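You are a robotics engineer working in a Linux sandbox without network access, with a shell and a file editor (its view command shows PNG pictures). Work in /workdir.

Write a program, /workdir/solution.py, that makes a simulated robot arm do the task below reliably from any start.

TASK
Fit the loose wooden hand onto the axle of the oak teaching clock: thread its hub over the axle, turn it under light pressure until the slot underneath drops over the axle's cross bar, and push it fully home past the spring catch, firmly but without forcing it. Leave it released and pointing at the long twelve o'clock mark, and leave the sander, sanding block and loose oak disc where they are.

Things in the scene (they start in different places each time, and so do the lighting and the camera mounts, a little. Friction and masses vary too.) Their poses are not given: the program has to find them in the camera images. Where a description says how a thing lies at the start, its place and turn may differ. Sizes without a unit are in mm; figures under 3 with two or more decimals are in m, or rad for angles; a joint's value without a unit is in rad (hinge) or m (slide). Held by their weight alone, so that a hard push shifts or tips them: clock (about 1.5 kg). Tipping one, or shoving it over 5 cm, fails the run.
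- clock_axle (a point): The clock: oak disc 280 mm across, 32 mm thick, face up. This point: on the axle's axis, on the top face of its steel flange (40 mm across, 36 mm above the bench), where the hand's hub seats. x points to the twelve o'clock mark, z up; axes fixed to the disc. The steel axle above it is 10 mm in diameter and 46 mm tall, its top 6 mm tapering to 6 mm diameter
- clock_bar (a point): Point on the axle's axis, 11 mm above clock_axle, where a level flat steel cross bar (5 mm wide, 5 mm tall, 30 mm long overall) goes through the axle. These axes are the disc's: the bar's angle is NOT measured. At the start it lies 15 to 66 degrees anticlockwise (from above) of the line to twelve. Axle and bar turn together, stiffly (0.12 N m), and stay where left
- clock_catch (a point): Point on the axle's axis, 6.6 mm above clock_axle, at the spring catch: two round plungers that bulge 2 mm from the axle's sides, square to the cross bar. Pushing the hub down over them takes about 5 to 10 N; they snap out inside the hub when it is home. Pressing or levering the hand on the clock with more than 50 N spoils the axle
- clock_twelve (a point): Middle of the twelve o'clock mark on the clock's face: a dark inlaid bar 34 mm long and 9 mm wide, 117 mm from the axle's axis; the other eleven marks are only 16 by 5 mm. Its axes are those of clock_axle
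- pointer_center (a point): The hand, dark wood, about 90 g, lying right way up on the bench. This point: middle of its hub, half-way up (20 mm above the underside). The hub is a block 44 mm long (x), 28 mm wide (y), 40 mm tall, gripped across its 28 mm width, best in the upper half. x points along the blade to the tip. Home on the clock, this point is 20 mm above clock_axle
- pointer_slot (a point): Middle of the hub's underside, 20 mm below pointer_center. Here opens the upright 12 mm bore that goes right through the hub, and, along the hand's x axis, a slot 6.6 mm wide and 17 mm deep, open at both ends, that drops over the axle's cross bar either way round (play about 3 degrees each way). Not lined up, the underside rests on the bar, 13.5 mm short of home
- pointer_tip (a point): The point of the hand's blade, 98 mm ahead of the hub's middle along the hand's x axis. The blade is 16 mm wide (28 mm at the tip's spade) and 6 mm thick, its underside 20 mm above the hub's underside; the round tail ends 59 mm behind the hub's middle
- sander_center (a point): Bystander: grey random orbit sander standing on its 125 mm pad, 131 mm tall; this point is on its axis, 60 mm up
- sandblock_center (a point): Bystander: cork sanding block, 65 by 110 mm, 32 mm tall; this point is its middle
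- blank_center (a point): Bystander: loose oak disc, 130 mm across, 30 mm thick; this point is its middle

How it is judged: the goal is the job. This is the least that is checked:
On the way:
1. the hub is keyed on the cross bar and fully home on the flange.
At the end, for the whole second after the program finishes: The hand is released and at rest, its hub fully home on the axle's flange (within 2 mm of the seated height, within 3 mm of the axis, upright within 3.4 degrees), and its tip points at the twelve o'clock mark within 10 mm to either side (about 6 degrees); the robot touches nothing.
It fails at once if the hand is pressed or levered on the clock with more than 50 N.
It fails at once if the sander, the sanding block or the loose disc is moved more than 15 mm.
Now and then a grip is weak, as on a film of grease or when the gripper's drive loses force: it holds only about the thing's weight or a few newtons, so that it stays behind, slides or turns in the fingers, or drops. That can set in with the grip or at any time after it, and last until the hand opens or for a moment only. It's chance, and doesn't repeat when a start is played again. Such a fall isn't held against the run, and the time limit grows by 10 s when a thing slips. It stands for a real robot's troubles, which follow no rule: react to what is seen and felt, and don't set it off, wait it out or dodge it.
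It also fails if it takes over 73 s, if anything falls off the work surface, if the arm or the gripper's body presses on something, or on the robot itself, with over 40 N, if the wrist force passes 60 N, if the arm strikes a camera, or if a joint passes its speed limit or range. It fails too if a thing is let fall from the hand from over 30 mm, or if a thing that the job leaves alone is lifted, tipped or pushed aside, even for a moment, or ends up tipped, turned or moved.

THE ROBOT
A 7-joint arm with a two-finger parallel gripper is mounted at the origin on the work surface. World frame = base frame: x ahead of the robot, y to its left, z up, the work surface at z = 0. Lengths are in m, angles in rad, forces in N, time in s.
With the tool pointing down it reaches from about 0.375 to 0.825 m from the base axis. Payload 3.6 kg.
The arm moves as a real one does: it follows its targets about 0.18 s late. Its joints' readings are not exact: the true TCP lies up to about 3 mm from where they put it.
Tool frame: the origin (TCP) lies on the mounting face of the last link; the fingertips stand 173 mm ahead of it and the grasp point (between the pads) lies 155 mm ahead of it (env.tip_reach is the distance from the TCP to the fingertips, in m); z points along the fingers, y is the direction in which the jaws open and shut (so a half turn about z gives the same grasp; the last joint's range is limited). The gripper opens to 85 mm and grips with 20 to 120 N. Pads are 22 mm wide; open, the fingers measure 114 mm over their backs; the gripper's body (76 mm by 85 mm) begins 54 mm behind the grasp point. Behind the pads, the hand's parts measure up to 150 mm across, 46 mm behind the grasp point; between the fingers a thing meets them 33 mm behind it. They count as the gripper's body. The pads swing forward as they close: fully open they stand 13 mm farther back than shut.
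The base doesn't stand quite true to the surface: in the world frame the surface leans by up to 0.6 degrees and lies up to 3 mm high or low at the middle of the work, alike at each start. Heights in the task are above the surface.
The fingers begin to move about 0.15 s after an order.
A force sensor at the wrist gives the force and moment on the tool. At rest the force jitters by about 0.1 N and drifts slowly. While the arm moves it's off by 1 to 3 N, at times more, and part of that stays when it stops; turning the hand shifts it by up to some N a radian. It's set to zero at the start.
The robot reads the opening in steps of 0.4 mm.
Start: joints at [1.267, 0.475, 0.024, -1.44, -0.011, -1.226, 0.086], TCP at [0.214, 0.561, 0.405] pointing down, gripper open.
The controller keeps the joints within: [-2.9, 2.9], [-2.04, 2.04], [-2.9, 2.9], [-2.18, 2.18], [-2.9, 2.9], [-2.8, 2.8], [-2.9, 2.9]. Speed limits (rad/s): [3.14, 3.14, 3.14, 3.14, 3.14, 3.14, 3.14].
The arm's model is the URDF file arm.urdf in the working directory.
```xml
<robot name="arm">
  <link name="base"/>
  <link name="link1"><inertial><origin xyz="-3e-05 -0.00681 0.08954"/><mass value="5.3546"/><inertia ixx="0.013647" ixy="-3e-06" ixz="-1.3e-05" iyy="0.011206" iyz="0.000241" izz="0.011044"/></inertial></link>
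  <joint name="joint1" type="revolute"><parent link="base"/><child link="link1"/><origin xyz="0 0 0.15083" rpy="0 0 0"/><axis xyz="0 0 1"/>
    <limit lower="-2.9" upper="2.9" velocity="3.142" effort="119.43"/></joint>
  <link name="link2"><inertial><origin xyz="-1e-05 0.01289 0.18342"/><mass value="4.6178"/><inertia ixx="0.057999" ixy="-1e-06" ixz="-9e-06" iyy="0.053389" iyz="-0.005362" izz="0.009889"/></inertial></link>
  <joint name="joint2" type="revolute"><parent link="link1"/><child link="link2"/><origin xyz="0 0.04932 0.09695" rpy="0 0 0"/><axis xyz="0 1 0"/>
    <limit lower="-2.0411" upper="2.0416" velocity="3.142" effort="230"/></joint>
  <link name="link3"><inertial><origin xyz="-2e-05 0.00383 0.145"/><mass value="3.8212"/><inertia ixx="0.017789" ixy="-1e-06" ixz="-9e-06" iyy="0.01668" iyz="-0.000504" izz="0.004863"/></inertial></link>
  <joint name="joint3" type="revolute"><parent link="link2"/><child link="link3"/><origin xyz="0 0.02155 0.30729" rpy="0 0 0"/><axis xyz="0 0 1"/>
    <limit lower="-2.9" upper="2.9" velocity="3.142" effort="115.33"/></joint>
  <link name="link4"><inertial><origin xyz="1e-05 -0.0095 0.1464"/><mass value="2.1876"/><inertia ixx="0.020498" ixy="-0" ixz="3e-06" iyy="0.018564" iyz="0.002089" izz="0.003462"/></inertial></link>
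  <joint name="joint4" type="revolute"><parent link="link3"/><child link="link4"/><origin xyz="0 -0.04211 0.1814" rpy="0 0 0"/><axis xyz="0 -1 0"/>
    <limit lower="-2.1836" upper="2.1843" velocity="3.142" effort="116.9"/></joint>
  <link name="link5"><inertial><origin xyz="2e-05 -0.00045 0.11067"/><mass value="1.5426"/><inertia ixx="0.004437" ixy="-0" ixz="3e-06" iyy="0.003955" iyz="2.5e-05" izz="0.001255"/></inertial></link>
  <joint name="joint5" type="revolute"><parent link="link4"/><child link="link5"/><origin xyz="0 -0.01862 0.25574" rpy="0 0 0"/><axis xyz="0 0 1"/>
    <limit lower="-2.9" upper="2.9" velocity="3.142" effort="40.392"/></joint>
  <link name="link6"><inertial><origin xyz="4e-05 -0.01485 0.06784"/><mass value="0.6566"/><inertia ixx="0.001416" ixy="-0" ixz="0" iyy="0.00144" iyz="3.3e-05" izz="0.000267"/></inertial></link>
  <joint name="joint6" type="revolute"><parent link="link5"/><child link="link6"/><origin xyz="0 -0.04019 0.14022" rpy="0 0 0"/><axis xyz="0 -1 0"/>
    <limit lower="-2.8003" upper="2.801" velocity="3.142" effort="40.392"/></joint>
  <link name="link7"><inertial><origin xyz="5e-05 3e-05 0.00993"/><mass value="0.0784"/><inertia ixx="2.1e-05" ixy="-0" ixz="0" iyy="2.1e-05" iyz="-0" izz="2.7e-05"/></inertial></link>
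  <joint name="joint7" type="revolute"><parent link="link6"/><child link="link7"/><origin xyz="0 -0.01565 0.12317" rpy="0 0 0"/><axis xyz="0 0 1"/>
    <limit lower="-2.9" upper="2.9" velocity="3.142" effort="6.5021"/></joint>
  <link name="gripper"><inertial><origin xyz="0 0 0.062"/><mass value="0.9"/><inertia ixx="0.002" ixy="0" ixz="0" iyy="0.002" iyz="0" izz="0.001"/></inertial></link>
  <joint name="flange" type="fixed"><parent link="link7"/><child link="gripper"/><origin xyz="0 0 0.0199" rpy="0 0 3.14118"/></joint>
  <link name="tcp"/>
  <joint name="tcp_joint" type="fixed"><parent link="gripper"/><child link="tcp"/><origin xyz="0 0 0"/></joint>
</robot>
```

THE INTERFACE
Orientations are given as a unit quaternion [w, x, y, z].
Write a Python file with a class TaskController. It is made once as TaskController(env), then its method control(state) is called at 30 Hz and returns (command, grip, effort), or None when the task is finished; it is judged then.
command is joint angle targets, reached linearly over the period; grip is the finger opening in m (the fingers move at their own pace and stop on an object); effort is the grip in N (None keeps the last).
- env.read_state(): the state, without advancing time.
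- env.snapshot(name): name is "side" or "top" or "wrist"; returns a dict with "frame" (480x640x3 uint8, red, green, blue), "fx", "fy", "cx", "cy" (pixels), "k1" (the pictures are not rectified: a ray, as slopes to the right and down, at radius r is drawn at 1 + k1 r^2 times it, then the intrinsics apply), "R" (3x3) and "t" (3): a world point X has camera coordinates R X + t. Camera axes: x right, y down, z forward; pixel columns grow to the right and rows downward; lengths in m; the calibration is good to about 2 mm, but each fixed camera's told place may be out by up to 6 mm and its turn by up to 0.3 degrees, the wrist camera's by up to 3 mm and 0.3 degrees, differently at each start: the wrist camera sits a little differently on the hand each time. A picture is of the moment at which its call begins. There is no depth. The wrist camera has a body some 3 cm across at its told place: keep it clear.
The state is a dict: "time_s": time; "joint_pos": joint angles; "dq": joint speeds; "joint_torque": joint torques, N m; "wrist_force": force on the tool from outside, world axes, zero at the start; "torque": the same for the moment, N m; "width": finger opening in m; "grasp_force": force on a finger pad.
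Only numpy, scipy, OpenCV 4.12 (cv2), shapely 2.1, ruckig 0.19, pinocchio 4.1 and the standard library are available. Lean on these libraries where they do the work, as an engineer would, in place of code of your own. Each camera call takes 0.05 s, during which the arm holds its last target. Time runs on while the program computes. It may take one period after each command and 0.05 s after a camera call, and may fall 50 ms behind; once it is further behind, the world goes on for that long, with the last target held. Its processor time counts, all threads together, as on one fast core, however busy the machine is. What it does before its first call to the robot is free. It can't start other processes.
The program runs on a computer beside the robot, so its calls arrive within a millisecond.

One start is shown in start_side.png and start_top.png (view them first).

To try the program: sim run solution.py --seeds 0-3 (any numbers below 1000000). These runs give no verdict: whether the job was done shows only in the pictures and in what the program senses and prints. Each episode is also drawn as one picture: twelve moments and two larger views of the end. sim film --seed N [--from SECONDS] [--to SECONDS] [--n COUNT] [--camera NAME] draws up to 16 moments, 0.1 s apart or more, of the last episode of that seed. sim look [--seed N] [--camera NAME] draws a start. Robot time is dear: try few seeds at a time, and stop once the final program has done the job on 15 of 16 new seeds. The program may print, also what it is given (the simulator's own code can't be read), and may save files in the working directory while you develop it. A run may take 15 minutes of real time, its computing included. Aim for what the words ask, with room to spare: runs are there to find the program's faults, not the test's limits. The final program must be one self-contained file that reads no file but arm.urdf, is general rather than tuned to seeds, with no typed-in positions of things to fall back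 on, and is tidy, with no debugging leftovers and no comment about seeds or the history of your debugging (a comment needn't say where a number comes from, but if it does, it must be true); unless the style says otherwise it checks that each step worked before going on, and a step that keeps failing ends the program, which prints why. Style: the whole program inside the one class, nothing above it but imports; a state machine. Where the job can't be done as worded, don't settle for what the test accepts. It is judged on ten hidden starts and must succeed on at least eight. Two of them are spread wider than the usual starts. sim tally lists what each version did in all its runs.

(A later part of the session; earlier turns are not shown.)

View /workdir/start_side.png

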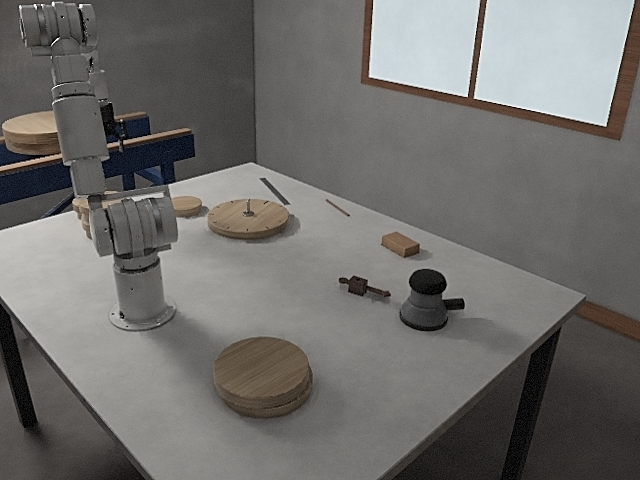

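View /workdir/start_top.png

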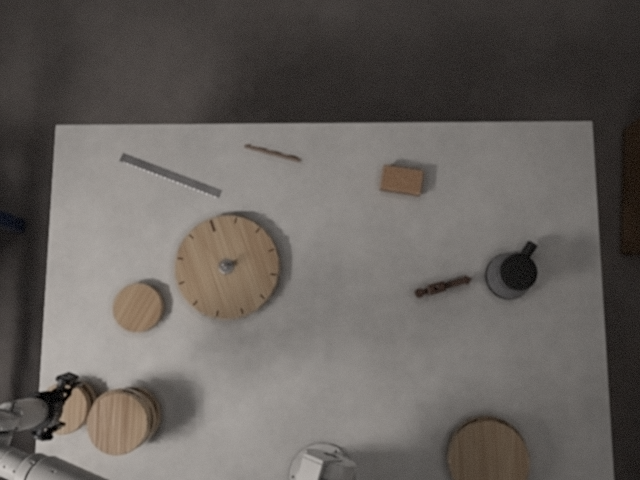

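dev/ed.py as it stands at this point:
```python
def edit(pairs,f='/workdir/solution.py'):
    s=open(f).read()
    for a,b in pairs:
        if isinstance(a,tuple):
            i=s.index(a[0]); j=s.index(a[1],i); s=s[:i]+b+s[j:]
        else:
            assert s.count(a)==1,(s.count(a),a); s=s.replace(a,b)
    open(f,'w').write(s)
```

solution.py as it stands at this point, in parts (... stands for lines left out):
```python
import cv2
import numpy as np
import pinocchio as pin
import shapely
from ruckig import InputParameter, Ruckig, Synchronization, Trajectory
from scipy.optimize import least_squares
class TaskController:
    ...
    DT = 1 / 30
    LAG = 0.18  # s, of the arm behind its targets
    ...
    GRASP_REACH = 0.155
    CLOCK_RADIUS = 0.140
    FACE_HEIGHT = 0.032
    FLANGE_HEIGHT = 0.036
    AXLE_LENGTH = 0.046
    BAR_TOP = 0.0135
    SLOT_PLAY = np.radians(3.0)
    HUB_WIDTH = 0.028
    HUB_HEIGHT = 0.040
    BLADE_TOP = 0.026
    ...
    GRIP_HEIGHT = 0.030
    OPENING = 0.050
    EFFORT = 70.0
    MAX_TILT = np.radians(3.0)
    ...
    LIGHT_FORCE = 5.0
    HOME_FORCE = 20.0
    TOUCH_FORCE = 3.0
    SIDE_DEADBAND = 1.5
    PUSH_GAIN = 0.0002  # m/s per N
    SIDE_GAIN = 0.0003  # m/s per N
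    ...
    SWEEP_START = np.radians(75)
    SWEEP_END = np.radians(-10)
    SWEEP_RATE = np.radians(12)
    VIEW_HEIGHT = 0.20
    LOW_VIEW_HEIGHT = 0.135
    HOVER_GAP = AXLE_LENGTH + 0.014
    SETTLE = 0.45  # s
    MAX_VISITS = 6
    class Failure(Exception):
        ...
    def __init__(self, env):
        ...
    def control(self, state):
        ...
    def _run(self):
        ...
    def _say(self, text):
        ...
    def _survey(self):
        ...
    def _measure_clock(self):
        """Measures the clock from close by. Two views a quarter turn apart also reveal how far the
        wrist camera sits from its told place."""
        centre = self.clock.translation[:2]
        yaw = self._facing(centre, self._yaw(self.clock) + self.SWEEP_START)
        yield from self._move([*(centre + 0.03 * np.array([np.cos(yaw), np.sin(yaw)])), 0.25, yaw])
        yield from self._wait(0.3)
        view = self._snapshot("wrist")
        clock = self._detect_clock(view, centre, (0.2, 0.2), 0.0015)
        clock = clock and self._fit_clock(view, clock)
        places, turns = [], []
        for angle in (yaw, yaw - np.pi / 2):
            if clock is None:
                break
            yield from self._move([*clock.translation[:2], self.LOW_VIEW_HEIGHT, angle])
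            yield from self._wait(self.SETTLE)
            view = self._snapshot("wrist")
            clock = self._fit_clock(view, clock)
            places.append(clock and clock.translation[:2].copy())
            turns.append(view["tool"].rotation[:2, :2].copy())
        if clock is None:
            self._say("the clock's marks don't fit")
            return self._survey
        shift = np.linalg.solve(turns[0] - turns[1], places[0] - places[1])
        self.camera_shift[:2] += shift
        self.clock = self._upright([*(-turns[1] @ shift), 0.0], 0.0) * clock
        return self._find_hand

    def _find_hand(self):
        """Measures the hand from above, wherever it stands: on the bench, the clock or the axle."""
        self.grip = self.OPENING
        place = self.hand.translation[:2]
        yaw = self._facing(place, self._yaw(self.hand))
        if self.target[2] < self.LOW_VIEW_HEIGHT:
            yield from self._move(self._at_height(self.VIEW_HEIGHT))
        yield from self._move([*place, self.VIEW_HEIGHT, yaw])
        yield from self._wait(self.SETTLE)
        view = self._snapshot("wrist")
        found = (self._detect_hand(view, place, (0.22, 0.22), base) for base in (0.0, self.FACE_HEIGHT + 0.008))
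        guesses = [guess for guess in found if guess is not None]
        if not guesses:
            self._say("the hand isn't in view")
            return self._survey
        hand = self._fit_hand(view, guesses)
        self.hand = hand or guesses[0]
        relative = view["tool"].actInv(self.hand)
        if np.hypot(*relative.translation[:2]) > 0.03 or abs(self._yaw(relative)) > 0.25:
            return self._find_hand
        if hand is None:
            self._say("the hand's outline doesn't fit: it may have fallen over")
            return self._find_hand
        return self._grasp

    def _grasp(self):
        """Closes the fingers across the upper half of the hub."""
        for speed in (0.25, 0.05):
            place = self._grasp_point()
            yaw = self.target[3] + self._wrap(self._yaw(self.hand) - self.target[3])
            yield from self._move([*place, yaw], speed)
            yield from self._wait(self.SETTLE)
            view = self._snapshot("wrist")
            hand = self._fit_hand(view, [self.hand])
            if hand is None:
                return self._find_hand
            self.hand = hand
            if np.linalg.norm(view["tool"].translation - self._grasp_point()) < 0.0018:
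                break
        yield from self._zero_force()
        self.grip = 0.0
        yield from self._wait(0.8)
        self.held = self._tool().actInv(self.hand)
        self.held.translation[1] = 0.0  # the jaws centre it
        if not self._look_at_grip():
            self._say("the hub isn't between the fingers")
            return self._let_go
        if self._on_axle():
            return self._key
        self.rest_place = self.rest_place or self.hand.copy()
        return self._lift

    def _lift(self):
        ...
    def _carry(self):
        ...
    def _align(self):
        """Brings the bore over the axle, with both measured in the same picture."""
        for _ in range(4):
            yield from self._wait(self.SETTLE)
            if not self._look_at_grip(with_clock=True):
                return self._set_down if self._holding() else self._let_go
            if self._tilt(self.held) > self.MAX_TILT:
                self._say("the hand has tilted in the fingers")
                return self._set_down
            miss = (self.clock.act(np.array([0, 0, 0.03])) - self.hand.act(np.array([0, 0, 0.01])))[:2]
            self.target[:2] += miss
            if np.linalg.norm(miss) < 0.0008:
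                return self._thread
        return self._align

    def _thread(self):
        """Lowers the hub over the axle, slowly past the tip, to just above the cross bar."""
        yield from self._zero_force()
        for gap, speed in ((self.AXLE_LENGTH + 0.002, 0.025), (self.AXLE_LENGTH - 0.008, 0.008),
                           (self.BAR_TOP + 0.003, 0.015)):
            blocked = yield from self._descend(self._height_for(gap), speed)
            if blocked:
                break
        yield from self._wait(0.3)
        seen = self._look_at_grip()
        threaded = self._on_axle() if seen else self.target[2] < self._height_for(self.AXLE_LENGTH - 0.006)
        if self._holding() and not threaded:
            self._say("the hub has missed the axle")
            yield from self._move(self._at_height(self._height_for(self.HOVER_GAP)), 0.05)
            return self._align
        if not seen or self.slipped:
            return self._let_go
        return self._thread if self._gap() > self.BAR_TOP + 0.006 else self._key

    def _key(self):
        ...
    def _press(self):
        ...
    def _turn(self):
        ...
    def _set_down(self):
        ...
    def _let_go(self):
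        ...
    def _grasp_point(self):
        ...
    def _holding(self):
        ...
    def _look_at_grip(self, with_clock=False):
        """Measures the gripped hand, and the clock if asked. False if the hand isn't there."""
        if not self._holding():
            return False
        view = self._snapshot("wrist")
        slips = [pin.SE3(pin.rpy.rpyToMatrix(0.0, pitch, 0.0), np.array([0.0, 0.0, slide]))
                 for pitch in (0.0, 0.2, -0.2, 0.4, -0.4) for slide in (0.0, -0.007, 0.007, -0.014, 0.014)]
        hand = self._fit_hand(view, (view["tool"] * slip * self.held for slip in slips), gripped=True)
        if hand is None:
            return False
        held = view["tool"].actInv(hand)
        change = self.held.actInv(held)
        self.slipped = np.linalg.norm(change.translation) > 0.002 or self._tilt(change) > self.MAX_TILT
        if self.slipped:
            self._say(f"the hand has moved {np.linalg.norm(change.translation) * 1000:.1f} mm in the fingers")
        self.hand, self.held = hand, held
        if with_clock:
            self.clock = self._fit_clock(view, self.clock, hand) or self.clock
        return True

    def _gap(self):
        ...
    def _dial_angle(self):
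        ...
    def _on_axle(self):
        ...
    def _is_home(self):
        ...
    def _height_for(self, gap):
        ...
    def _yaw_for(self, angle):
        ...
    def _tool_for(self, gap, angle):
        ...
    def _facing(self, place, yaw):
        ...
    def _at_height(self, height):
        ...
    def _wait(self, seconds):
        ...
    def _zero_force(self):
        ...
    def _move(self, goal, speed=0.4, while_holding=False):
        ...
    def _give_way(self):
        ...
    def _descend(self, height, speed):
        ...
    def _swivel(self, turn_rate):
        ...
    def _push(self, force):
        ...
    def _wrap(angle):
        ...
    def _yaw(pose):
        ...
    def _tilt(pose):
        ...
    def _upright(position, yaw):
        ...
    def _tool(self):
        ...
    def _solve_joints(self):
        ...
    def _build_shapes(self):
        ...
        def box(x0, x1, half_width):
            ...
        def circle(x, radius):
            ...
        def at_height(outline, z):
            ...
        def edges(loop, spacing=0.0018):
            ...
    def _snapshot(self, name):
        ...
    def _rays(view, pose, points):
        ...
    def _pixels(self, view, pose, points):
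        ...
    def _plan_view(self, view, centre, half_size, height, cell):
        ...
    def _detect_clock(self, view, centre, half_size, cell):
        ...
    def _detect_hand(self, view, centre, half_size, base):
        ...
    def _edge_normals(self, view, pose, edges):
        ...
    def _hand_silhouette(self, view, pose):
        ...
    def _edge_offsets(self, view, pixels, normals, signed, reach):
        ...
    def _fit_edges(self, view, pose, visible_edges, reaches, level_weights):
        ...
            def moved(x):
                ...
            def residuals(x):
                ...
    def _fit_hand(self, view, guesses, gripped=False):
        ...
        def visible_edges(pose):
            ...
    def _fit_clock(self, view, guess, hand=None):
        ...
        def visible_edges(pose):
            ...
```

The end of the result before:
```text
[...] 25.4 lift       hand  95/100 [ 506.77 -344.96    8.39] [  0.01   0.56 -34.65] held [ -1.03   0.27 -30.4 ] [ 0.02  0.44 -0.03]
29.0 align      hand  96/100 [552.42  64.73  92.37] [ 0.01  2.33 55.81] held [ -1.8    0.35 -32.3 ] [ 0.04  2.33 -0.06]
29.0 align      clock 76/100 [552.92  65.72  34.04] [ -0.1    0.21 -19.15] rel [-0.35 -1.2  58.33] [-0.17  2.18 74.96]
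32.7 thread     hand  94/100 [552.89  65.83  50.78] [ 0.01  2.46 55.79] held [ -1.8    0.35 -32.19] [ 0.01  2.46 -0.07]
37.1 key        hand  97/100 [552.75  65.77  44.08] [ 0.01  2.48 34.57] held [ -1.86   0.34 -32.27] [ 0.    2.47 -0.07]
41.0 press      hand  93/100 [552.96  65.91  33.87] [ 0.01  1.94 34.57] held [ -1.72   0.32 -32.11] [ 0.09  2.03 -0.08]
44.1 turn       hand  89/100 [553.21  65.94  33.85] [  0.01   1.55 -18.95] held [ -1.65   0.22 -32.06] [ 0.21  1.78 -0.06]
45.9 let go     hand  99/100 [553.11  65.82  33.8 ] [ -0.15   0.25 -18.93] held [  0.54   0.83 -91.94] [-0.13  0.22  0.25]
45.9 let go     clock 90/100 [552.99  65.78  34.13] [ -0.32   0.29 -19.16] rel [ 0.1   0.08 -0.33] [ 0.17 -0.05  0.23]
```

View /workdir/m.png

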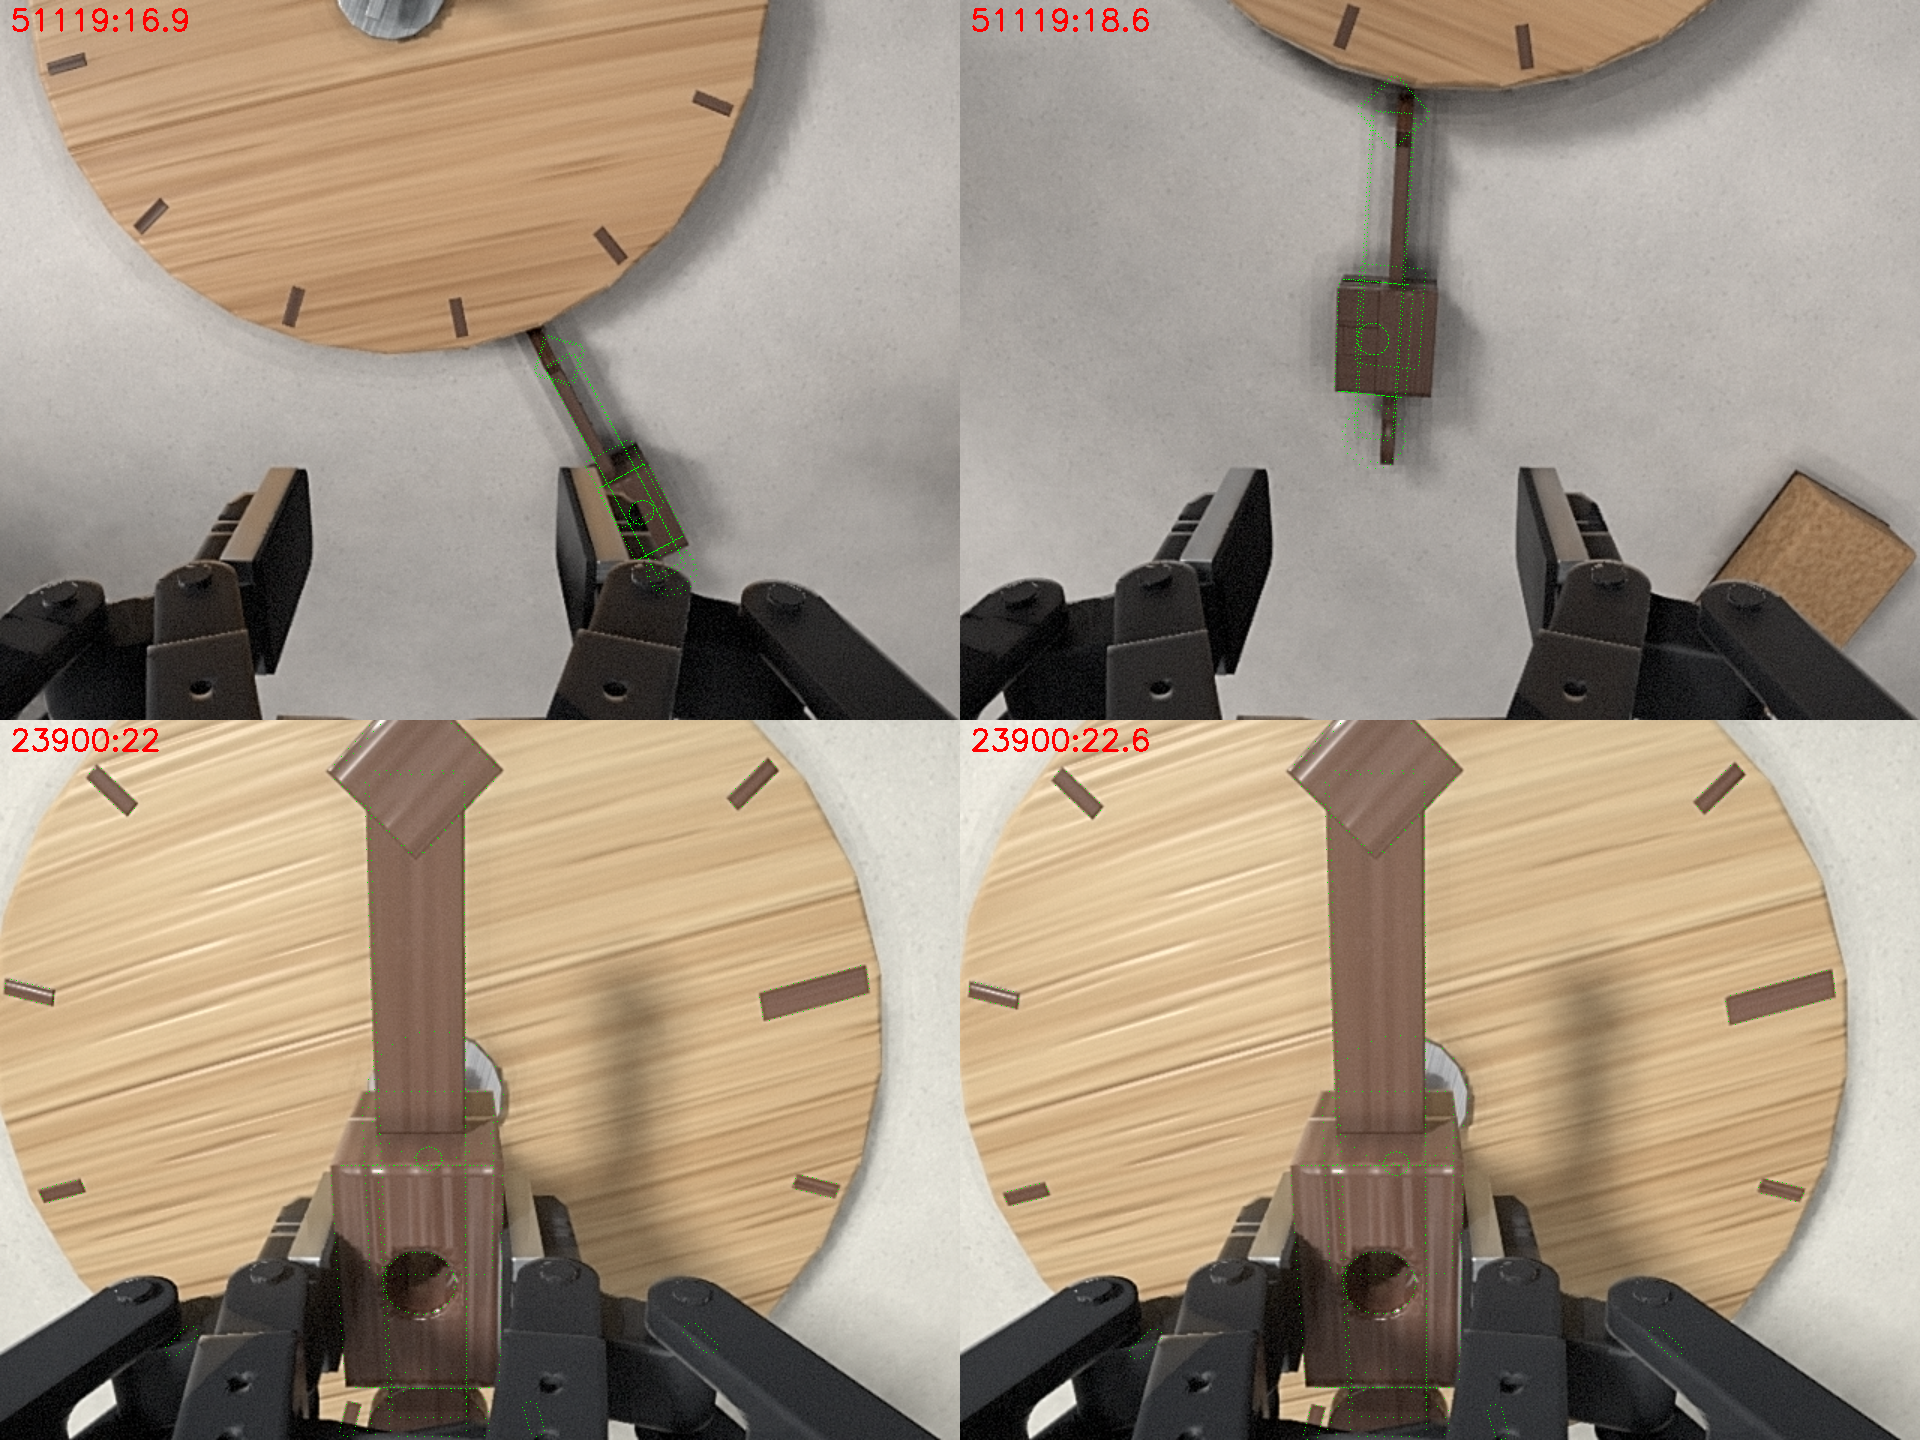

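```bash
cd /workdir; python3 - <<'E'
import sys; sys.path.insert(0,'dev')
from ed import edit
edit([
(("        for _ in range(4):\n            yield from self._wait(self.SETTLE)","    def _thread"),'''        yield from self._wait(self.SETTLE)
        if not self._look_at_grip(with_clock=True):
            return self._set_down if self._holding() else self._let_go
        if self._tilt(self.held) > self.MAX_TILT:
            self._say("the hand has tilted in the fingers")
            return self._set_down
        miss = (self.clock.act(np.array([0, 0, 0.03])) - self.hand.act(np.array([0, 0, 0.01])))[:2]
        self.target[:2] = self._tool().translation[:2] + miss
        return self._thread if np.linalg.norm(miss) < 0.002 else self._align

'''),
('''        self.slipped = np.linalg.norm(change.translation) > 0.002 or self._tilt(change) > self.MAX_TILT
        if self.slipped:
            self._say(f"the hand has moved {np.linalg.norm(change.translation) * 1000:.1f} mm in the fingers")
''','''        slide, pitch = np.linalg.norm(change.translation), self._tilt(change)
        self.slipped = slide > 0.002 or pitch > self.MAX_TILT
        if self.slipped:
            self._say(f"the hand has moved {slide * 1000:.1f} mm and {np.degrees(pitch):.1f} deg in the fingers")
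'''),
("            hand = self._fit_hand(view, [self.hand])\n            if hand is None:","            hand = self._fit_hand(view, [self.hand])\n            if hand is None:"),
])
E
cat solution.py; awk 'length>120' solution.py
```

```text
import cv2
import numpy as np
import pinocchio as pin
import shapely
from ruckig import InputParameter, Ruckig, Synchronization, Trajectory
from scipy.optimize import least_squares


class TaskController:
    """Fits the wooden hand onto the clock's axle and turns it to twelve.

    A state machine: each state is a generator that yields once per control period and returns the
    next state. The cameras find the parts; the wrist force guides everything done on the axle.

    Frames: the clock's origin is on its axis on top of the flange, x towards twelve. The hand's
    origin is the middle of the hub's underside, x towards the tip. The tool's origin is the grasp
    point, z up, x towards the wrist camera. A tool target is [x, y, z, yaw].
    """

    DT = 1 / 30
    LAG = 0.18  # s, of the arm behind its targets

    # Geometry (m, rad).
    GRASP_REACH = 0.155
    CLOCK_RADIUS = 0.140
    FACE_HEIGHT = 0.032
    FLANGE_HEIGHT = 0.036
    AXLE_LENGTH = 0.046
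    BAR_TOP = 0.0135
    SLOT_PLAY = np.radians(3.0)
    HUB_WIDTH = 0.028
    HUB_HEIGHT = 0.040
    BLADE_TOP = 0.026

    # Gripping (m, N).
    GRIP_HEIGHT = 0.030
    OPENING = 0.050
    EFFORT = 70.0
    MAX_TILT = np.radians(3.0)

    # Forces on the axle (N).
    LIGHT_FORCE = 5.0
    HOME_FORCE = 20.0
    TOUCH_FORCE = 3.0
    SIDE_DEADBAND = 1.5
    PUSH_GAIN = 0.0002  # m/s per N
    SIDE_GAIN = 0.0003  # m/s per N

    # The search for the cross bar runs clockwise between these angles from twelve (rad).
    SWEEP_START = np.radians(75)
    SWEEP_END = np.radians(-10)
    SWEEP_RATE = np.radians(12)

    VIEW_HEIGHT = 0.20
    LOW_VIEW_HEIGHT = 0.135
    HOVER_GAP = AXLE_LENGTH + 0.014
    SETTLE = 0.45  # s
    MAX_VISITS = 6

    class Failure(Exception):
        """The job can't go on."""

    def __init__(self, env):
        cv2.setNumThreads(1)
        self.env = env
        self.model = pin.buildModelFromUrdf("arm.urdf")
        self.data = self.model.createData()
        self.tcp = self.model.getFrameId("tcp")
        self.tool_in_tcp = pin.SE3(np.diag([1.0, -1.0, -1.0]), np.array([0, 0, self.GRASP_REACH]))
        self._build_shapes()

        self.state = env.read_state()
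        self.q = np.array(self.state["joint_pos"])
        tool = self._tool()
        self.target = np.append(tool.translation, self._yaw(tool))
        self.parking = self.target.copy()
        self.grip = 0.085
        self.force_zero = np.zeros(3)
        self.force = np.zeros(3)

        self.camera_shift = np.zeros(3)  # error of the wrist camera's told place, tool frame
        self.clock = None  # pose in the world
        self.hand = None  # pose in the world
        self.held = None  # the hand's pose in the tool frame
        self.slipped = False  # whether it had moved in the fingers when last seen
        self.rest_place = None  # where the hand lay on the bench
        self.machine = self._run()

    def control(self, state):
        self.state = state
        self.force += 0.5 * (np.asarray(state["wrist_force"]) - self.force_zero - self.force)
        try:
            next(self.machine)
        except StopIteration:
            return None
        self.q += np.clip(self._solve_joints() - self.q, -2.6 * self.DT, 2.6 * self.DT)
        return self.q.copy(), self.grip, self.EFFORT

    # ------------------------------------------------------------------ states

    def _run(self):
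        state, visits = self._survey, {}
        try:
            while state is not None:
                name = state.__name__.strip("_").replace("_", " ")
                visits[name] = visits.get(name, 0) + 1
                if visits[name] > self.MAX_VISITS:
                    raise self.Failure(f"the step '{name}' keeps failing")
                self._say(name)
                state = yield from state()
        except self.Failure as why:
            self._say(f"GIVING UP: {why}")

    def _say(self, text):
        print(f"{self.state['time_s']:5.1f} s  {text}")

    def _survey(self):
        """Finds the clock and the hand roughly with the top camera, the arm standing aside."""
        yield from self._move(self._at_height(self.parking[2]))
        yield from self._move(self.parking)
        view = self._snapshot("top")
        measured = self.held is not None
        clock = self.clock if measured else self._detect_clock(view, (0.55, 0.0), (0.45, 0.70), 0.003)
        hand = self._detect_hand(view, (0.55, 0.0), (0.35, 0.65), 0.0)
        if clock is None or hand is None:
            self._say("the top camera doesn't show the " + ("clock" if clock is None else "hand"))
            yield from self._wait(0.3)
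            return self._survey
        self.clock, self.hand = clock, hand
        return self._find_hand if measured else self._measure_clock

    def _measure_clock(self):
        """Measures the clock from close by. Two views a quarter turn apart also reveal how far the
        wrist camera sits from its told place."""
        centre = self.clock.translation[:2]
        yaw = self._facing(centre, self._yaw(self.clock) + self.SWEEP_START)
        yield from self._move([*(centre + 0.03 * np.array([np.cos(yaw), np.sin(yaw)])), 0.25, yaw])
        yield from self._wait(0.3)
        view = self._snapshot("wrist")
        clock = self._detect_clock(view, centre, (0.2, 0.2), 0.0015)
        clock = clock and self._fit_clock(view, clock)
        places, turns = [], []
        for angle in (yaw, yaw - np.pi / 2):
            if clock is None:
                break
            yield from self._move([*clock.translation[:2], self.LOW_VIEW_HEIGHT, angle])
            yield from self._wait(self.SETTLE)
            view = self._snapshot("wrist")
            clock = self._fit_clock(view, clock)
            places.append(clock and clock.translation[:2].copy())
            turns.append(view["tool"].rotation[:2, :2].copy())
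        if clock is None:
            self._say("the clock's marks don't fit")
            return self._survey
        shift = np.linalg.solve(turns[0] - turns[1], places[0] - places[1])
        self.camera_shift[:2] += shift
        self.clock = self._upright([*(-turns[1] @ shift), 0.0], 0.0) * clock
        return self._find_hand

    def _find_hand(self):
        """Measures the hand from above, wherever it stands: on the bench, the clock or the axle."""
        self.grip = self.OPENING
        place = self.hand.translation[:2]
        yaw = self._facing(place, self._yaw(self.hand))
        if self.target[2] < self.LOW_VIEW_HEIGHT:
            yield from self._move(self._at_height(self.VIEW_HEIGHT))
        yield from self._move([*place, self.VIEW_HEIGHT, yaw])
        yield from self._wait(self.SETTLE)
        view = self._snapshot("wrist")
        found = (self._detect_hand(view, place, (0.22, 0.22), base) for base in (0.0, self.FACE_HEIGHT + 0.008))
        guesses = [guess for guess in found if guess is not None]
        if not guesses:
            self._say("the hand isn't in view")
            return self._survey
        hand = self._fit_hand(view, guesses)
        self.hand = hand or guesses[0]
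        relative = view["tool"].actInv(self.hand)
        if np.hypot(*relative.translation[:2]) > 0.03 or abs(self._yaw(relative)) > 0.25:
            return self._find_hand
        if hand is None:
            self._say("the hand's outline doesn't fit: it may have fallen over")
            return self._find_hand
        return self._grasp

    def _grasp(self):
        """Closes the fingers across the upper half of the hub."""
        for speed in (0.25, 0.05):
            place = self._grasp_point()
            yaw = self.target[3] + self._wrap(self._yaw(self.hand) - self.target[3])
            yield from self._move([*place, yaw], speed)
            yield from self._wait(self.SETTLE)
            view = self._snapshot("wrist")
            hand = self._fit_hand(view, [self.hand])
            if hand is None:
                return self._find_hand
            self.hand = hand
            if np.linalg.norm(view["tool"].translation - self._grasp_point()) < 0.0018:
                break
        yield from self._zero_force()
        self.grip = 0.0
        yield from self._wait(0.8)
        self.held = self._tool().actInv(self.hand)
        self.held.translation[1] = 0.0  # the jaws centre it
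        if not self._look_at_grip():
            self._say("the hub isn't between the fingers")
            return self._let_go
        if self._on_axle():
            return self._key
        self.rest_place = self.rest_place or self.hand.copy()
        return self._lift

    def _lift(self):
        """Lifts the hand a little and checks that it has come along."""
        yield from self._move(self.target + [0, 0, 0.012, 0], 0.06)
        yield from self._wait(0.35)
        if not self._look_at_grip() or self.slipped:
            self._say("the hand hasn't come along")
            return self._let_go
        return self._set_down if self._tilt(self.held) > self.MAX_TILT else self._carry

    def _carry(self):
        """Takes the hand to above the axle, turning it only once it is clear of where it lay."""
        hover = self._tool_for(self.HOVER_GAP, self.SWEEP_START)
        start = self._at_height(hover[2])
        clear = start + (hover - start) * [0.35, 0.35, 0, 0]
        for goal in (start, clear, hover):
            yield from self._move(goal, 0.3, while_holding=True)
        return self._align if self._holding() else self._let_go

    def _align(self):
        """Brings the bore over the axle, with both measured in the same picture."""
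        yield from self._wait(self.SETTLE)
        if not self._look_at_grip(with_clock=True):
            return self._set_down if self._holding() else self._let_go
        if self._tilt(self.held) > self.MAX_TILT:
            self._say("the hand has tilted in the fingers")
            return self._set_down
        miss = (self.clock.act(np.array([0, 0, 0.03])) - self.hand.act(np.array([0, 0, 0.01])))[:2]
        self.target[:2] = self._tool().translation[:2] + miss
        return self._thread if np.linalg.norm(miss) < 0.002 else self._align

    def _thread(self):
        """Lowers the hub over the axle, slowly past the tip, to just above the cross bar."""
        yield from self._zero_force()
        for gap, speed in ((self.AXLE_LENGTH + 0.002, 0.025), (self.AXLE_LENGTH - 0.008, 0.008),
                           (self.BAR_TOP + 0.003, 0.015)):
            blocked = yield from self._descend(self._height_for(gap), speed)
            if blocked:
                break
        yield from self._wait(0.3)
        seen = self._look_at_grip()
        threaded = self._on_axle() if seen else self.target[2] < self._height_for(self.AXLE_LENGTH - 0.006)
        if self._holding() and not threaded:
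            self._say("the hub has missed the axle")
            yield from self._move(self._at_height(self._height_for(self.HOVER_GAP)), 0.05)
            return self._align
        if not seen or self.slipped:
            return self._let_go
        return self._thread if self._gap() > self.BAR_TOP + 0.006 else self._key

    def _key(self):
        """Rests the hub on the cross bar and turns it under light pressure until the slot drops."""
        dropped = self._height_for(self.BAR_TOP - 0.003)
        yield from self._descend(dropped, 0.003)
        clockwise = self._dial_angle() > self.SWEEP_END + 0.05
        end, way = (self._yaw_for(self.SWEEP_END), -1) if clockwise else (self._yaw_for(self.SWEEP_START), 1)
        while self._tool().translation[2] > dropped and way * (end - self.target[3]) > 0 and self._holding():
            if self.force[2] > 0.5 * self.LIGHT_FORCE:
                self._swivel(way * self.SWEEP_RATE)
            else:
                self.target[2] -= 0.0015 * self.DT
            self._push(self.LIGHT_FORCE)
            yield
        yield from self._wait(0.2)
        if not self._look_at_grip() or self.slipped:
            return self._let_go
        if self._gap() < self.BAR_TOP - 0.002:
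            return self._press
        self._say("the slot hasn't dropped")
        return self._key

    def _press(self):
        """Pushes the hub past the spring catch until it stands firmly on the flange."""
        floor = self._height_for(-0.003)
        firm = 0.0
        while firm < 0.3 and self._tool().translation[2] > floor and self._holding():
            self._push(self.HOME_FORCE)
            firm = firm + self.DT if self.force[2] > 0.85 * self.HOME_FORCE else 0.0
            yield
        if not self._look_at_grip() or self.slipped:
            return self._let_go
        self._say(f"pushed with {self.force[2]:.0f} N to {self._gap() * 1000:.1f} mm above the flange")
        return self._turn if self._is_home() else self._let_go

    def _turn(self):
        """Turns the hand, and the axle with it, a little past twelve, then back into the slot's play
        so that nothing springs when the fingers open."""
        self.target[2] = self._tool().translation[2]
        twelve = self._yaw_for(0.0)
        for goal in (twelve + np.sign(twelve - self.target[3]) * self.SLOT_PLAY, twelve):
            while abs(goal - self.target[3]) > 0.002 and self._holding():
                self._swivel(np.clip(10.0 * (goal - self.target[3]), -0.5, 0.5))
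                self._give_way()
                yield
            yield from self._wait(0.3)
        if not self._look_at_grip() or self.slipped:
            return self._let_go
        return self._turn if abs(self._dial_angle()) > np.radians(1.5) else self._let_go

    def _set_down(self):
        """Stands the hand back where it lay, to take it afresh."""
        place = self.rest_place.translation
        if np.linalg.norm(self.target[:2] - place[:2]) > 0.01:
            start = self._at_height(self._height_for(self.HOVER_GAP))
            end = np.array([*place[:2], start[2], self._facing(place, self._yaw(self.rest_place))])
            for goal in (start, end + (start - end) * [0.35, 0.35, 0, 0], end):
                yield from self._move(goal, 0.3, while_holding=True)
        yield from self._wait(0.3)
        lowest = -0.098  # the tip, should the hand hang straight down
        if self._look_at_grip():
            lowest = (np.vstack(self.hand_parts) @ self.held.rotation[2]).min() + self.held.translation[2]
        yield from self._move(self._at_height(place[2] - lowest + 0.005), 0.15, while_holding=True)
        yield from self._wait(0.3)
        yield from self._zero_force()
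        yield from self._descend(place[2] + self.GRIP_HEIGHT - 0.005, 0.01)
        return self._let_go

    def _let_go(self):
        """Opens the fingers, backs off a little and looks at where the hand has been left."""
        self.grip = self.OPENING
        yield from self._wait(0.6)
        guess = self._tool() * self.held
        yield from self._move(self.target + [0, 0, 0.06, 0], 0.15)
        yield from self._wait(self.SETTLE)
        view = self._snapshot("wrist")
        hand = self._fit_hand(view, [guess, self.hand])
< truncated lines 337-479 >
...   error = np.clip(self.force[2], force, force + 4.0) - self.force[2]
        self.target[2] -= self.PUSH_GAIN * error * self.DT
        self._give_way()

    # ------------------------------------------------------------------ kinematics

    @staticmethod
    def _wrap(angle):
        return (angle + np.pi) % (2 * np.pi) - np.pi

    @staticmethod
    def _yaw(pose):
        return np.arctan2(pose.rotation[1, 0], pose.rotation[0, 0])

    @staticmethod
    def _tilt(pose):
        return np.arccos(min(pose.rotation[2, 2], 1.0))

    @staticmethod
    def _upright(position, yaw):
        return pin.SE3(pin.rpy.rpyToMatrix(0.0, 0.0, float(yaw)), np.array(position, float))

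    def _tool(self):
        """The tool's pose according to the joints' readings."""
        pin.framesForwardKinematics(self.model, self.data, np.asarray(self.state["joint_pos"]))
        return self.data.oMf[self.tcp] * self.tool_in_tcp

    def _solve_joints(self):
        """Joint angles for the tool target. The elbow swings out where the last joint's range ends."""
        goal = self._upright(self.target[:3], self.target[3]) * self.tool_in_tcp.inverse()
        q = self.q.copy()
        easy = np.array([9, 9, 0, 2.05, 9, 9, 2.6])
        weights = np.array([0, 0, 1, 100, 0, 0, 30])
        for _ in range(3):
            jacobian = pin.computeFrameJacobian(self.model, self.data, q, self.tcp, pin.LOCAL_WORLD_ALIGNED)
            now = pin.updateFramePlacement(self.model, self.data, self.tcp)
            error = np.r_[goal.translation - now.translation, pin.log3(goal.rotation @ now.rotation.T)]
            q += jacobian.T @ np.linalg.solve(jacobian @ jacobian.T + 1e-5 * np.eye(6), error)
            free = np.linalg.svd(jacobian)[2][-1]
            strain = weights * (q - np.clip(q, -easy, easy))
            q -= free * np.clip(free @ strain / (free ** 2 @ (weights * (np.abs(q) >= easy)) + 0.3), -0.02, 0.02)
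        return np.clip(q, self.model.lowerPositionLimit + 0.03, self.model.upperPositionLimit - 0.03)

    # ------------------------------------------------------------------ vision

    def _build_shapes(self):
        """Outlines of the hand's convex parts, and sample points on its edges and the hour marks'."""

        def box(x0, x1, half_width):
            return np.array([[x0, -half_width], [x1, -half_width], [x1, half_width], [x0, half_width]])

        def circle(x, radius):
            angles = np.linspace(0, 2 * np.pi, 24, endpoint=False)
            return np.c_[x + radius * np.cos(angles), radius * np.sin(angles)]

        def at_height(outline, z):
            return np.c_[outline, np.full(len(outline), z)]

        def edges(loop, spacing=0.0018):
            """Rows of point and direction along a closed polygon."""
            rows = []
            for a, b in zip(loop, np.roll(loop, -1, axis=0)):
                length = np.linalg.norm(b - a)
                count = max(1, int(length / spacing))
                rows += [np.r_[a + (b - a) * (i + 1) / (count + 1), (b - a) / length] for i in range(count)]
            return np.array(rows)

        hub = box(-0.022, 0.022, self.HUB_WIDTH / 2)
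        spade = np.array([[0.0699, 0], [0.084, -0.0141], [0.0981, 0], [0.084, 0.0141]])
        parts = [
            (hub, 0.0, self.HUB_HEIGHT),
            (box(-0.046, 0.084, 0.008), 0.020, self.BLADE_TOP),
            (spade, 0.020, self.BLADE_TOP),
            (circle(-0.046, 0.013), 0.020, self.BLADE_TOP),
        ]
        self.hand_outlines = [outline for outline, _, _ in parts]
        self.hand_parts = [np.vstack([at_height(o, low), at_height(o, high)]) for o, low, high in parts]
        self.hand_edges = np.vstack([edges(at_height(o, z)) for o, low, high in parts for z in (low, high)])
        ends = edges(at_height(hub, self.HUB_HEIGHT), 0.0007)
        bore = edges(at_height(circle(0.0, 0.0062), self.HUB_HEIGHT), 0.0007)
        self.hub_top_edges = np.vstack([ends[np.abs(ends[:, 1]) < 0.012], bore])

        marks = []
        for hour in range(12):
            outline = box(0.100, 0.134, 0.0045) if hour == 0 else box(0.118, 0.134, 0.0025)
            turn = pin.rpy.rpyToMatrix(0.0, 0.0, hour * np.pi / 6)
            marks.append(edges(at_height(outline, self.FACE_HEIGHT - self.FLANGE_HEIGHT) @ turn.T))
        self.mark_edges = np.vstack(marks)

    def _snapshot(self, name):
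        view = dict(self.env.snapshot(name))
        view["from_world"] = pin.SE3(np.array(view["R"], float), np.array(view["t"], float))
        if name == "wrist":
            view["tool"] = self._tool()
            view["from_world"] *= self._upright(view["tool"].rotation @ self.camera_shift, 0.0)
        red, green, blue = cv2.split(view["frame"].astype(np.float32))
        view["features"] = cv2.GaussianBlur(cv2.merge([green, red - blue, 2 * green - red - blue]), (0, 0), 1.0)
        return view

    @staticmethod
    def _rays(view, pose, points):
        """Slopes of the camera's rays to points given in the frame `pose`."""
        to_camera = view["from_world"] * pose
        seen = points @ to_camera.rotation.T + to_camera.translation
        return seen[..., :2] / np.maximum(seen[..., 2:], 0.01)

    def _pixels(self, view, pose, points):
        rays = self._rays(view, pose, points)
        spread = np.minimum((rays ** 2).sum(-1, keepdims=True), 1.5)
        return rays * (1 + view["k1"] * spread) * [view["fx"], view["fy"]] + [view["cx"], view["cy"]]

    def _plan_view(self, view, centre, half_size, height, cell):
        """The picture redrawn on a level plane: world points, their colour, redness, and whether seen.

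        Colours are relative to the bench, taken to be the lighter half of the picture's greys.
        """
        xs, ys = (c + np.arange(-h, h, cell) for c, h in zip(centre, half_size))
        points = np.stack(np.broadcast_arrays(xs[:, None], ys[None, :], height), axis=-1)
        pixels = self._pixels(view, pin.SE3.Identity(), points).astype(np.float32)
        seen = ((pixels > 0) & (pixels < [639, 479])).all(-1)
        sample = view["frame"][::6, ::6].reshape(-1, 3).astype(np.float32)
        grey = sample[np.ptp(sample, axis=1) < 0.18 * sample.max(1)]
        bench = np.median(grey[grey.sum(1) >= np.median(grey.sum(1))], axis=0)
        colour = cv2.remap(cv2.GaussianBlur(view["frame"], (3, 3), 0), pixels, None, cv2.INTER_LINEAR) / bench
        redness = (colour[..., 0] - colour[..., 2]) / (colour.sum(-1) + 0.05)
        return points, colour, redness, seen

    def _detect_clock(self, view, centre, half_size, cell):
        """Rough pose of the clock: the oak disc of its size, and the one mark that reaches inwards."""
        points, colour, redness, seen = self._plan_view(view, centre, half_size, self.FACE_HEIGHT, cell)
        oak = (np.where(redness > 0.045, 1, -1) * seen).astype(np.float32)
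        span = np.arange(-int(0.16 / cell), int(0.16 / cell) + 1) * cell
        radius = np.hypot(span[:, None], span[None, :])
        disc = (radius < self.CLOCK_RADIUS).astype(np.float32)
        kernel = disc - ((radius >= self.CLOCK_RADIUS) & (radius < 0.16))
        _, score, _, (col, row) = cv2.minMaxLoc(cv2.filter2D(oak, -1, kernel, borderType=cv2.BORDER_CONSTANT))
        if score < 0.7 * disc.sum():
            return None
        angles = np.radians(np.arange(360))[:, None]
        radii = np.linspace(0.103, 0.114, 6) / cell
        ring = np.stack([col + radii * np.sin(angles), row + radii * np.cos(angles)], axis=-1)
        red, green, blue = cv2.split(colour)
        shade = np.where(seen, green + 3.0 * (2 * green - red - blue), np.nan).astype(np.float32)
        profile = cv2.remap(shade, ring.astype(np.float32), None, cv2.INTER_LINEAR).mean(1)
        dip = np.minimum(np.roll(profile, 5), np.roll(profile, -5)) - profile
        dip = np.nan_to_num(dip + np.roll(dip, 1) + np.roll(dip, -1))
        return self._upright([*points[row, col, :2], self.FLANGE_HEIGHT], angles[dip.argmax(), 0])

    def _detect_hand(self, view, centre, half_size, base):
        """Rough pose of the hand standing at the height `base`: its shape in dark reddish wood."""
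        cell = 0.0025
        points, colour, redness, seen = self._plan_view(view, centre, half_size, base + self.BLADE_TOP, cell)
        red, green, blue = cv2.split(cv2.blur(colour, (3, 3)))
        hue = (green - blue) / np.maximum(red - blue, 0.01)  # yellower for oak, even in shadow
        wood = np.clip((0.78 - colour.mean(-1)) / 0.2, 0, 1) * np.clip((redness - 0.01) / 0.025, 0, 1)
        wood *= np.clip((0.52 - hue) / 0.12, 0.3, 1) * seen
        best_score, best = 0.35, None
        for yaw in np.radians(np.arange(0, 360, 5)):
            turn = pin.rpy.rpyToMatrix(0.0, 0.0, yaw)[:2, :2]
            shape = np.zeros((91, 91), np.float32)
            for outline in self.hand_outlines:
                corners = (outline @ turn.T / cell + 45)[:, ::-1]
                cv2.fillConvexPoly(shape, np.round(corners * 16).astype(np.int32), 1.0, shift=4)
            surround = cv2.dilate(shape, cv2.getStructuringElement(cv2.MORPH_ELLIPSE, (9, 9))) - shape
            kernel = shape / shape.sum() - surround / surround.sum()
            match = cv2.filter2D(wood.astype(np.float32), -1, kernel, borderType=cv2.BORDER_CONSTANT)
            _, score, _, (col, row) = cv2.minMaxLoc(match)
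            if score > best_score:
                best_score, best = score, self._upright([*points[row, col, :2], base], yaw)
        return best

    def _edge_normals(self, view, pose, edges):
        """Unit normals in the picture, pointing out of an anticlockwise outline seen from above."""
        along = self._rays(view, pose, edges[:, :3] + 1e-4 * edges[:, 3:]) - self._rays(view, pose, edges[:, :3])
        return along[:, ::-1] * [-1, 1] / np.linalg.norm(along, axis=1, keepdims=True)

    def _hand_silhouette(self, view, pose):
        hulls = [shapely.MultiPoint(self._rays(view, pose, part)).convex_hull for part in self.hand_parts]
        return shapely.union_all(hulls)

    def _edge_offsets(self, view, pixels, normals, signed, reach):
        """Distance from each pixel, along its normal, to the strongest edge within reach; NaN for none."""
        steps = np.arange(-reach - 1, reach + 1.1, 0.5)
        line = (pixels[:, None] + steps[:, None] * normals[:, None]).astype(np.float32)
        profile = cv2.remap(view["features"], line, None, cv2.INTER_CUBIC, borderMode=cv2.BORDER_REPLICATE)
        light, tint, hue = np.moveaxis(np.gradient(profile, 0.5, axis=1), -1, 0)
        strength = np.maximum(light, -light * ~signed[:, None]) + 0.5 * np.abs(tint)
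        strength += 3.0 * np.maximum(hue, 0) * signed[:, None]  # the dark wood's hue survives shadow and glare
        peak = 1 + (strength * (1 - 0.4 * np.abs(steps) / reach))[:, 1:-1].argmax(1)
        before, top, after = (strength[np.arange(len(peak)), peak + i] for i in (-1, 0, 1))
        fraction = np.clip((after - before) / (2 * (2 * top - before - after) + 1e-6), -1, 1)
        return np.where(top > 2.5, steps[peak] + 0.5 * fraction, np.nan)

    def _fit_edges(self, view, pose, visible_edges, reaches, level_weights):
        """Refines a pose until the model's edges lie on the picture's.

        `visible_edges(pose)` gives points, their normals in the picture, and whether each edge is
        known to be lighter on its outer side. Each round looks for the edges within the next of
        `reaches` (pixels). `level_weights` pull the pose's x and y axes level. Returns the pose and
        the share of the points in view that lie on the strongest edge near them.
        """
        for reach in (*reaches, None):
            points, normals, signed = visible_edges(pose)
            pixels = self._pixels(view, pose, points)
            inside = ((pixels > 3) & (pixels < [636, 476])).all(1)
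            if inside.sum() < 50:
                return pose, 0.0
            points, normals, signed, pixels = (a[inside] for a in (points, normals, signed, pixels))
            offsets = self._edge_offsets(view, pixels, normals, signed, reach or 8)
            if reach is None:
                return pose, np.mean(np.abs(offsets) < np.where(signed, 1.5, 2.0))
            found = pixels + offsets[:, None] * normals
            weights = np.where(signed | (reach > 5), 1.0, 0.33)  # highlights blur the unsigned edges

            def moved(x):
                return pose * pin.SE3(pin.exp3(x[3:] * 0.02), x[:3] * 0.001)

            def residuals(x):
                trial = moved(x)
                misses = np.nan_to_num(((self._pixels(view, trial, points) - found) * normals).sum(1))
                cauchy = np.sign(misses) * reach / 5 * np.sqrt(np.log1p((misses * 5 / reach) ** 2))
                return np.r_[weights * cauchy, level_weights * trial.rotation[2, :2], 0.02 * x]

            pose = moved(least_squares(residuals, np.zeros(6), max_nfev=8, ftol=1e-3).x)

    def _fit_hand(self, view, guesses, gripped=False):
        """The hand's pose from its outline, or None if it isn't near any of the guesses.

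        When gripped, the hub's sides are hidden and the edges of its top stand in for them.
        """

        def visible_edges(pose):
            edges = self.hand_edges
            if gripped:
                edges = edges[edges[:, 0] > 0.0215]
            normals = self._edge_normals(view, pose, edges)
            rays = self._rays(view, pose, edges[:, :3])
            silhouette = self._hand_silhouette(view, pose)
            outer = ~shapely.contains_xy(silhouette, *(rays + normals * 0.3 / view["fx"]).T)
            edges = np.vstack([edges[outer], self.hub_top_edges]) if gripped else edges[outer]
            return edges[:, :3], self._edge_normals(view, pose, edges), np.arange(len(edges)) < outer.sum()

        level_weights = np.array([20.0, 600.0 if gripped else 20.0])
        best, best_score = None, 0.55 if gripped else 0.65
        for guess in guesses:
            pose, share = self._fit_edges(view, guess, visible_edges, (16, 12, 8, 4, 2.5), level_weights)
            score = share - min(0.5 * self._tilt(pose), 0.1)  # a tilted pose needs more evidence
            if score > best_score:
                best, best_score = pose, score
            if score > 0.78:
                break
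        return best

    def _fit_clock(self, view, guess, hand=None):
        """The clock's pose from the hour marks that the hand doesn't hide, or None."""

        def visible_edges(pose):
            edges = self.mark_edges
            if hand is not None:
                hidden = self._hand_silhouette(view, hand).buffer(8 / view["fx"])
                edges = edges[~shapely.contains_xy(hidden, *self._rays(view, pose, edges[:, :3]).T)]
            return edges[:, :3], self._edge_normals(view, pose, edges), np.ones(len(edges), bool)

        pose, share = self._fit_edges(view, guess, visible_edges, (12, 5, 2.5), np.full(2, 100.0))
        return pose if share > 0.5 and self._tilt(pose) < np.radians(2.0) else None
```

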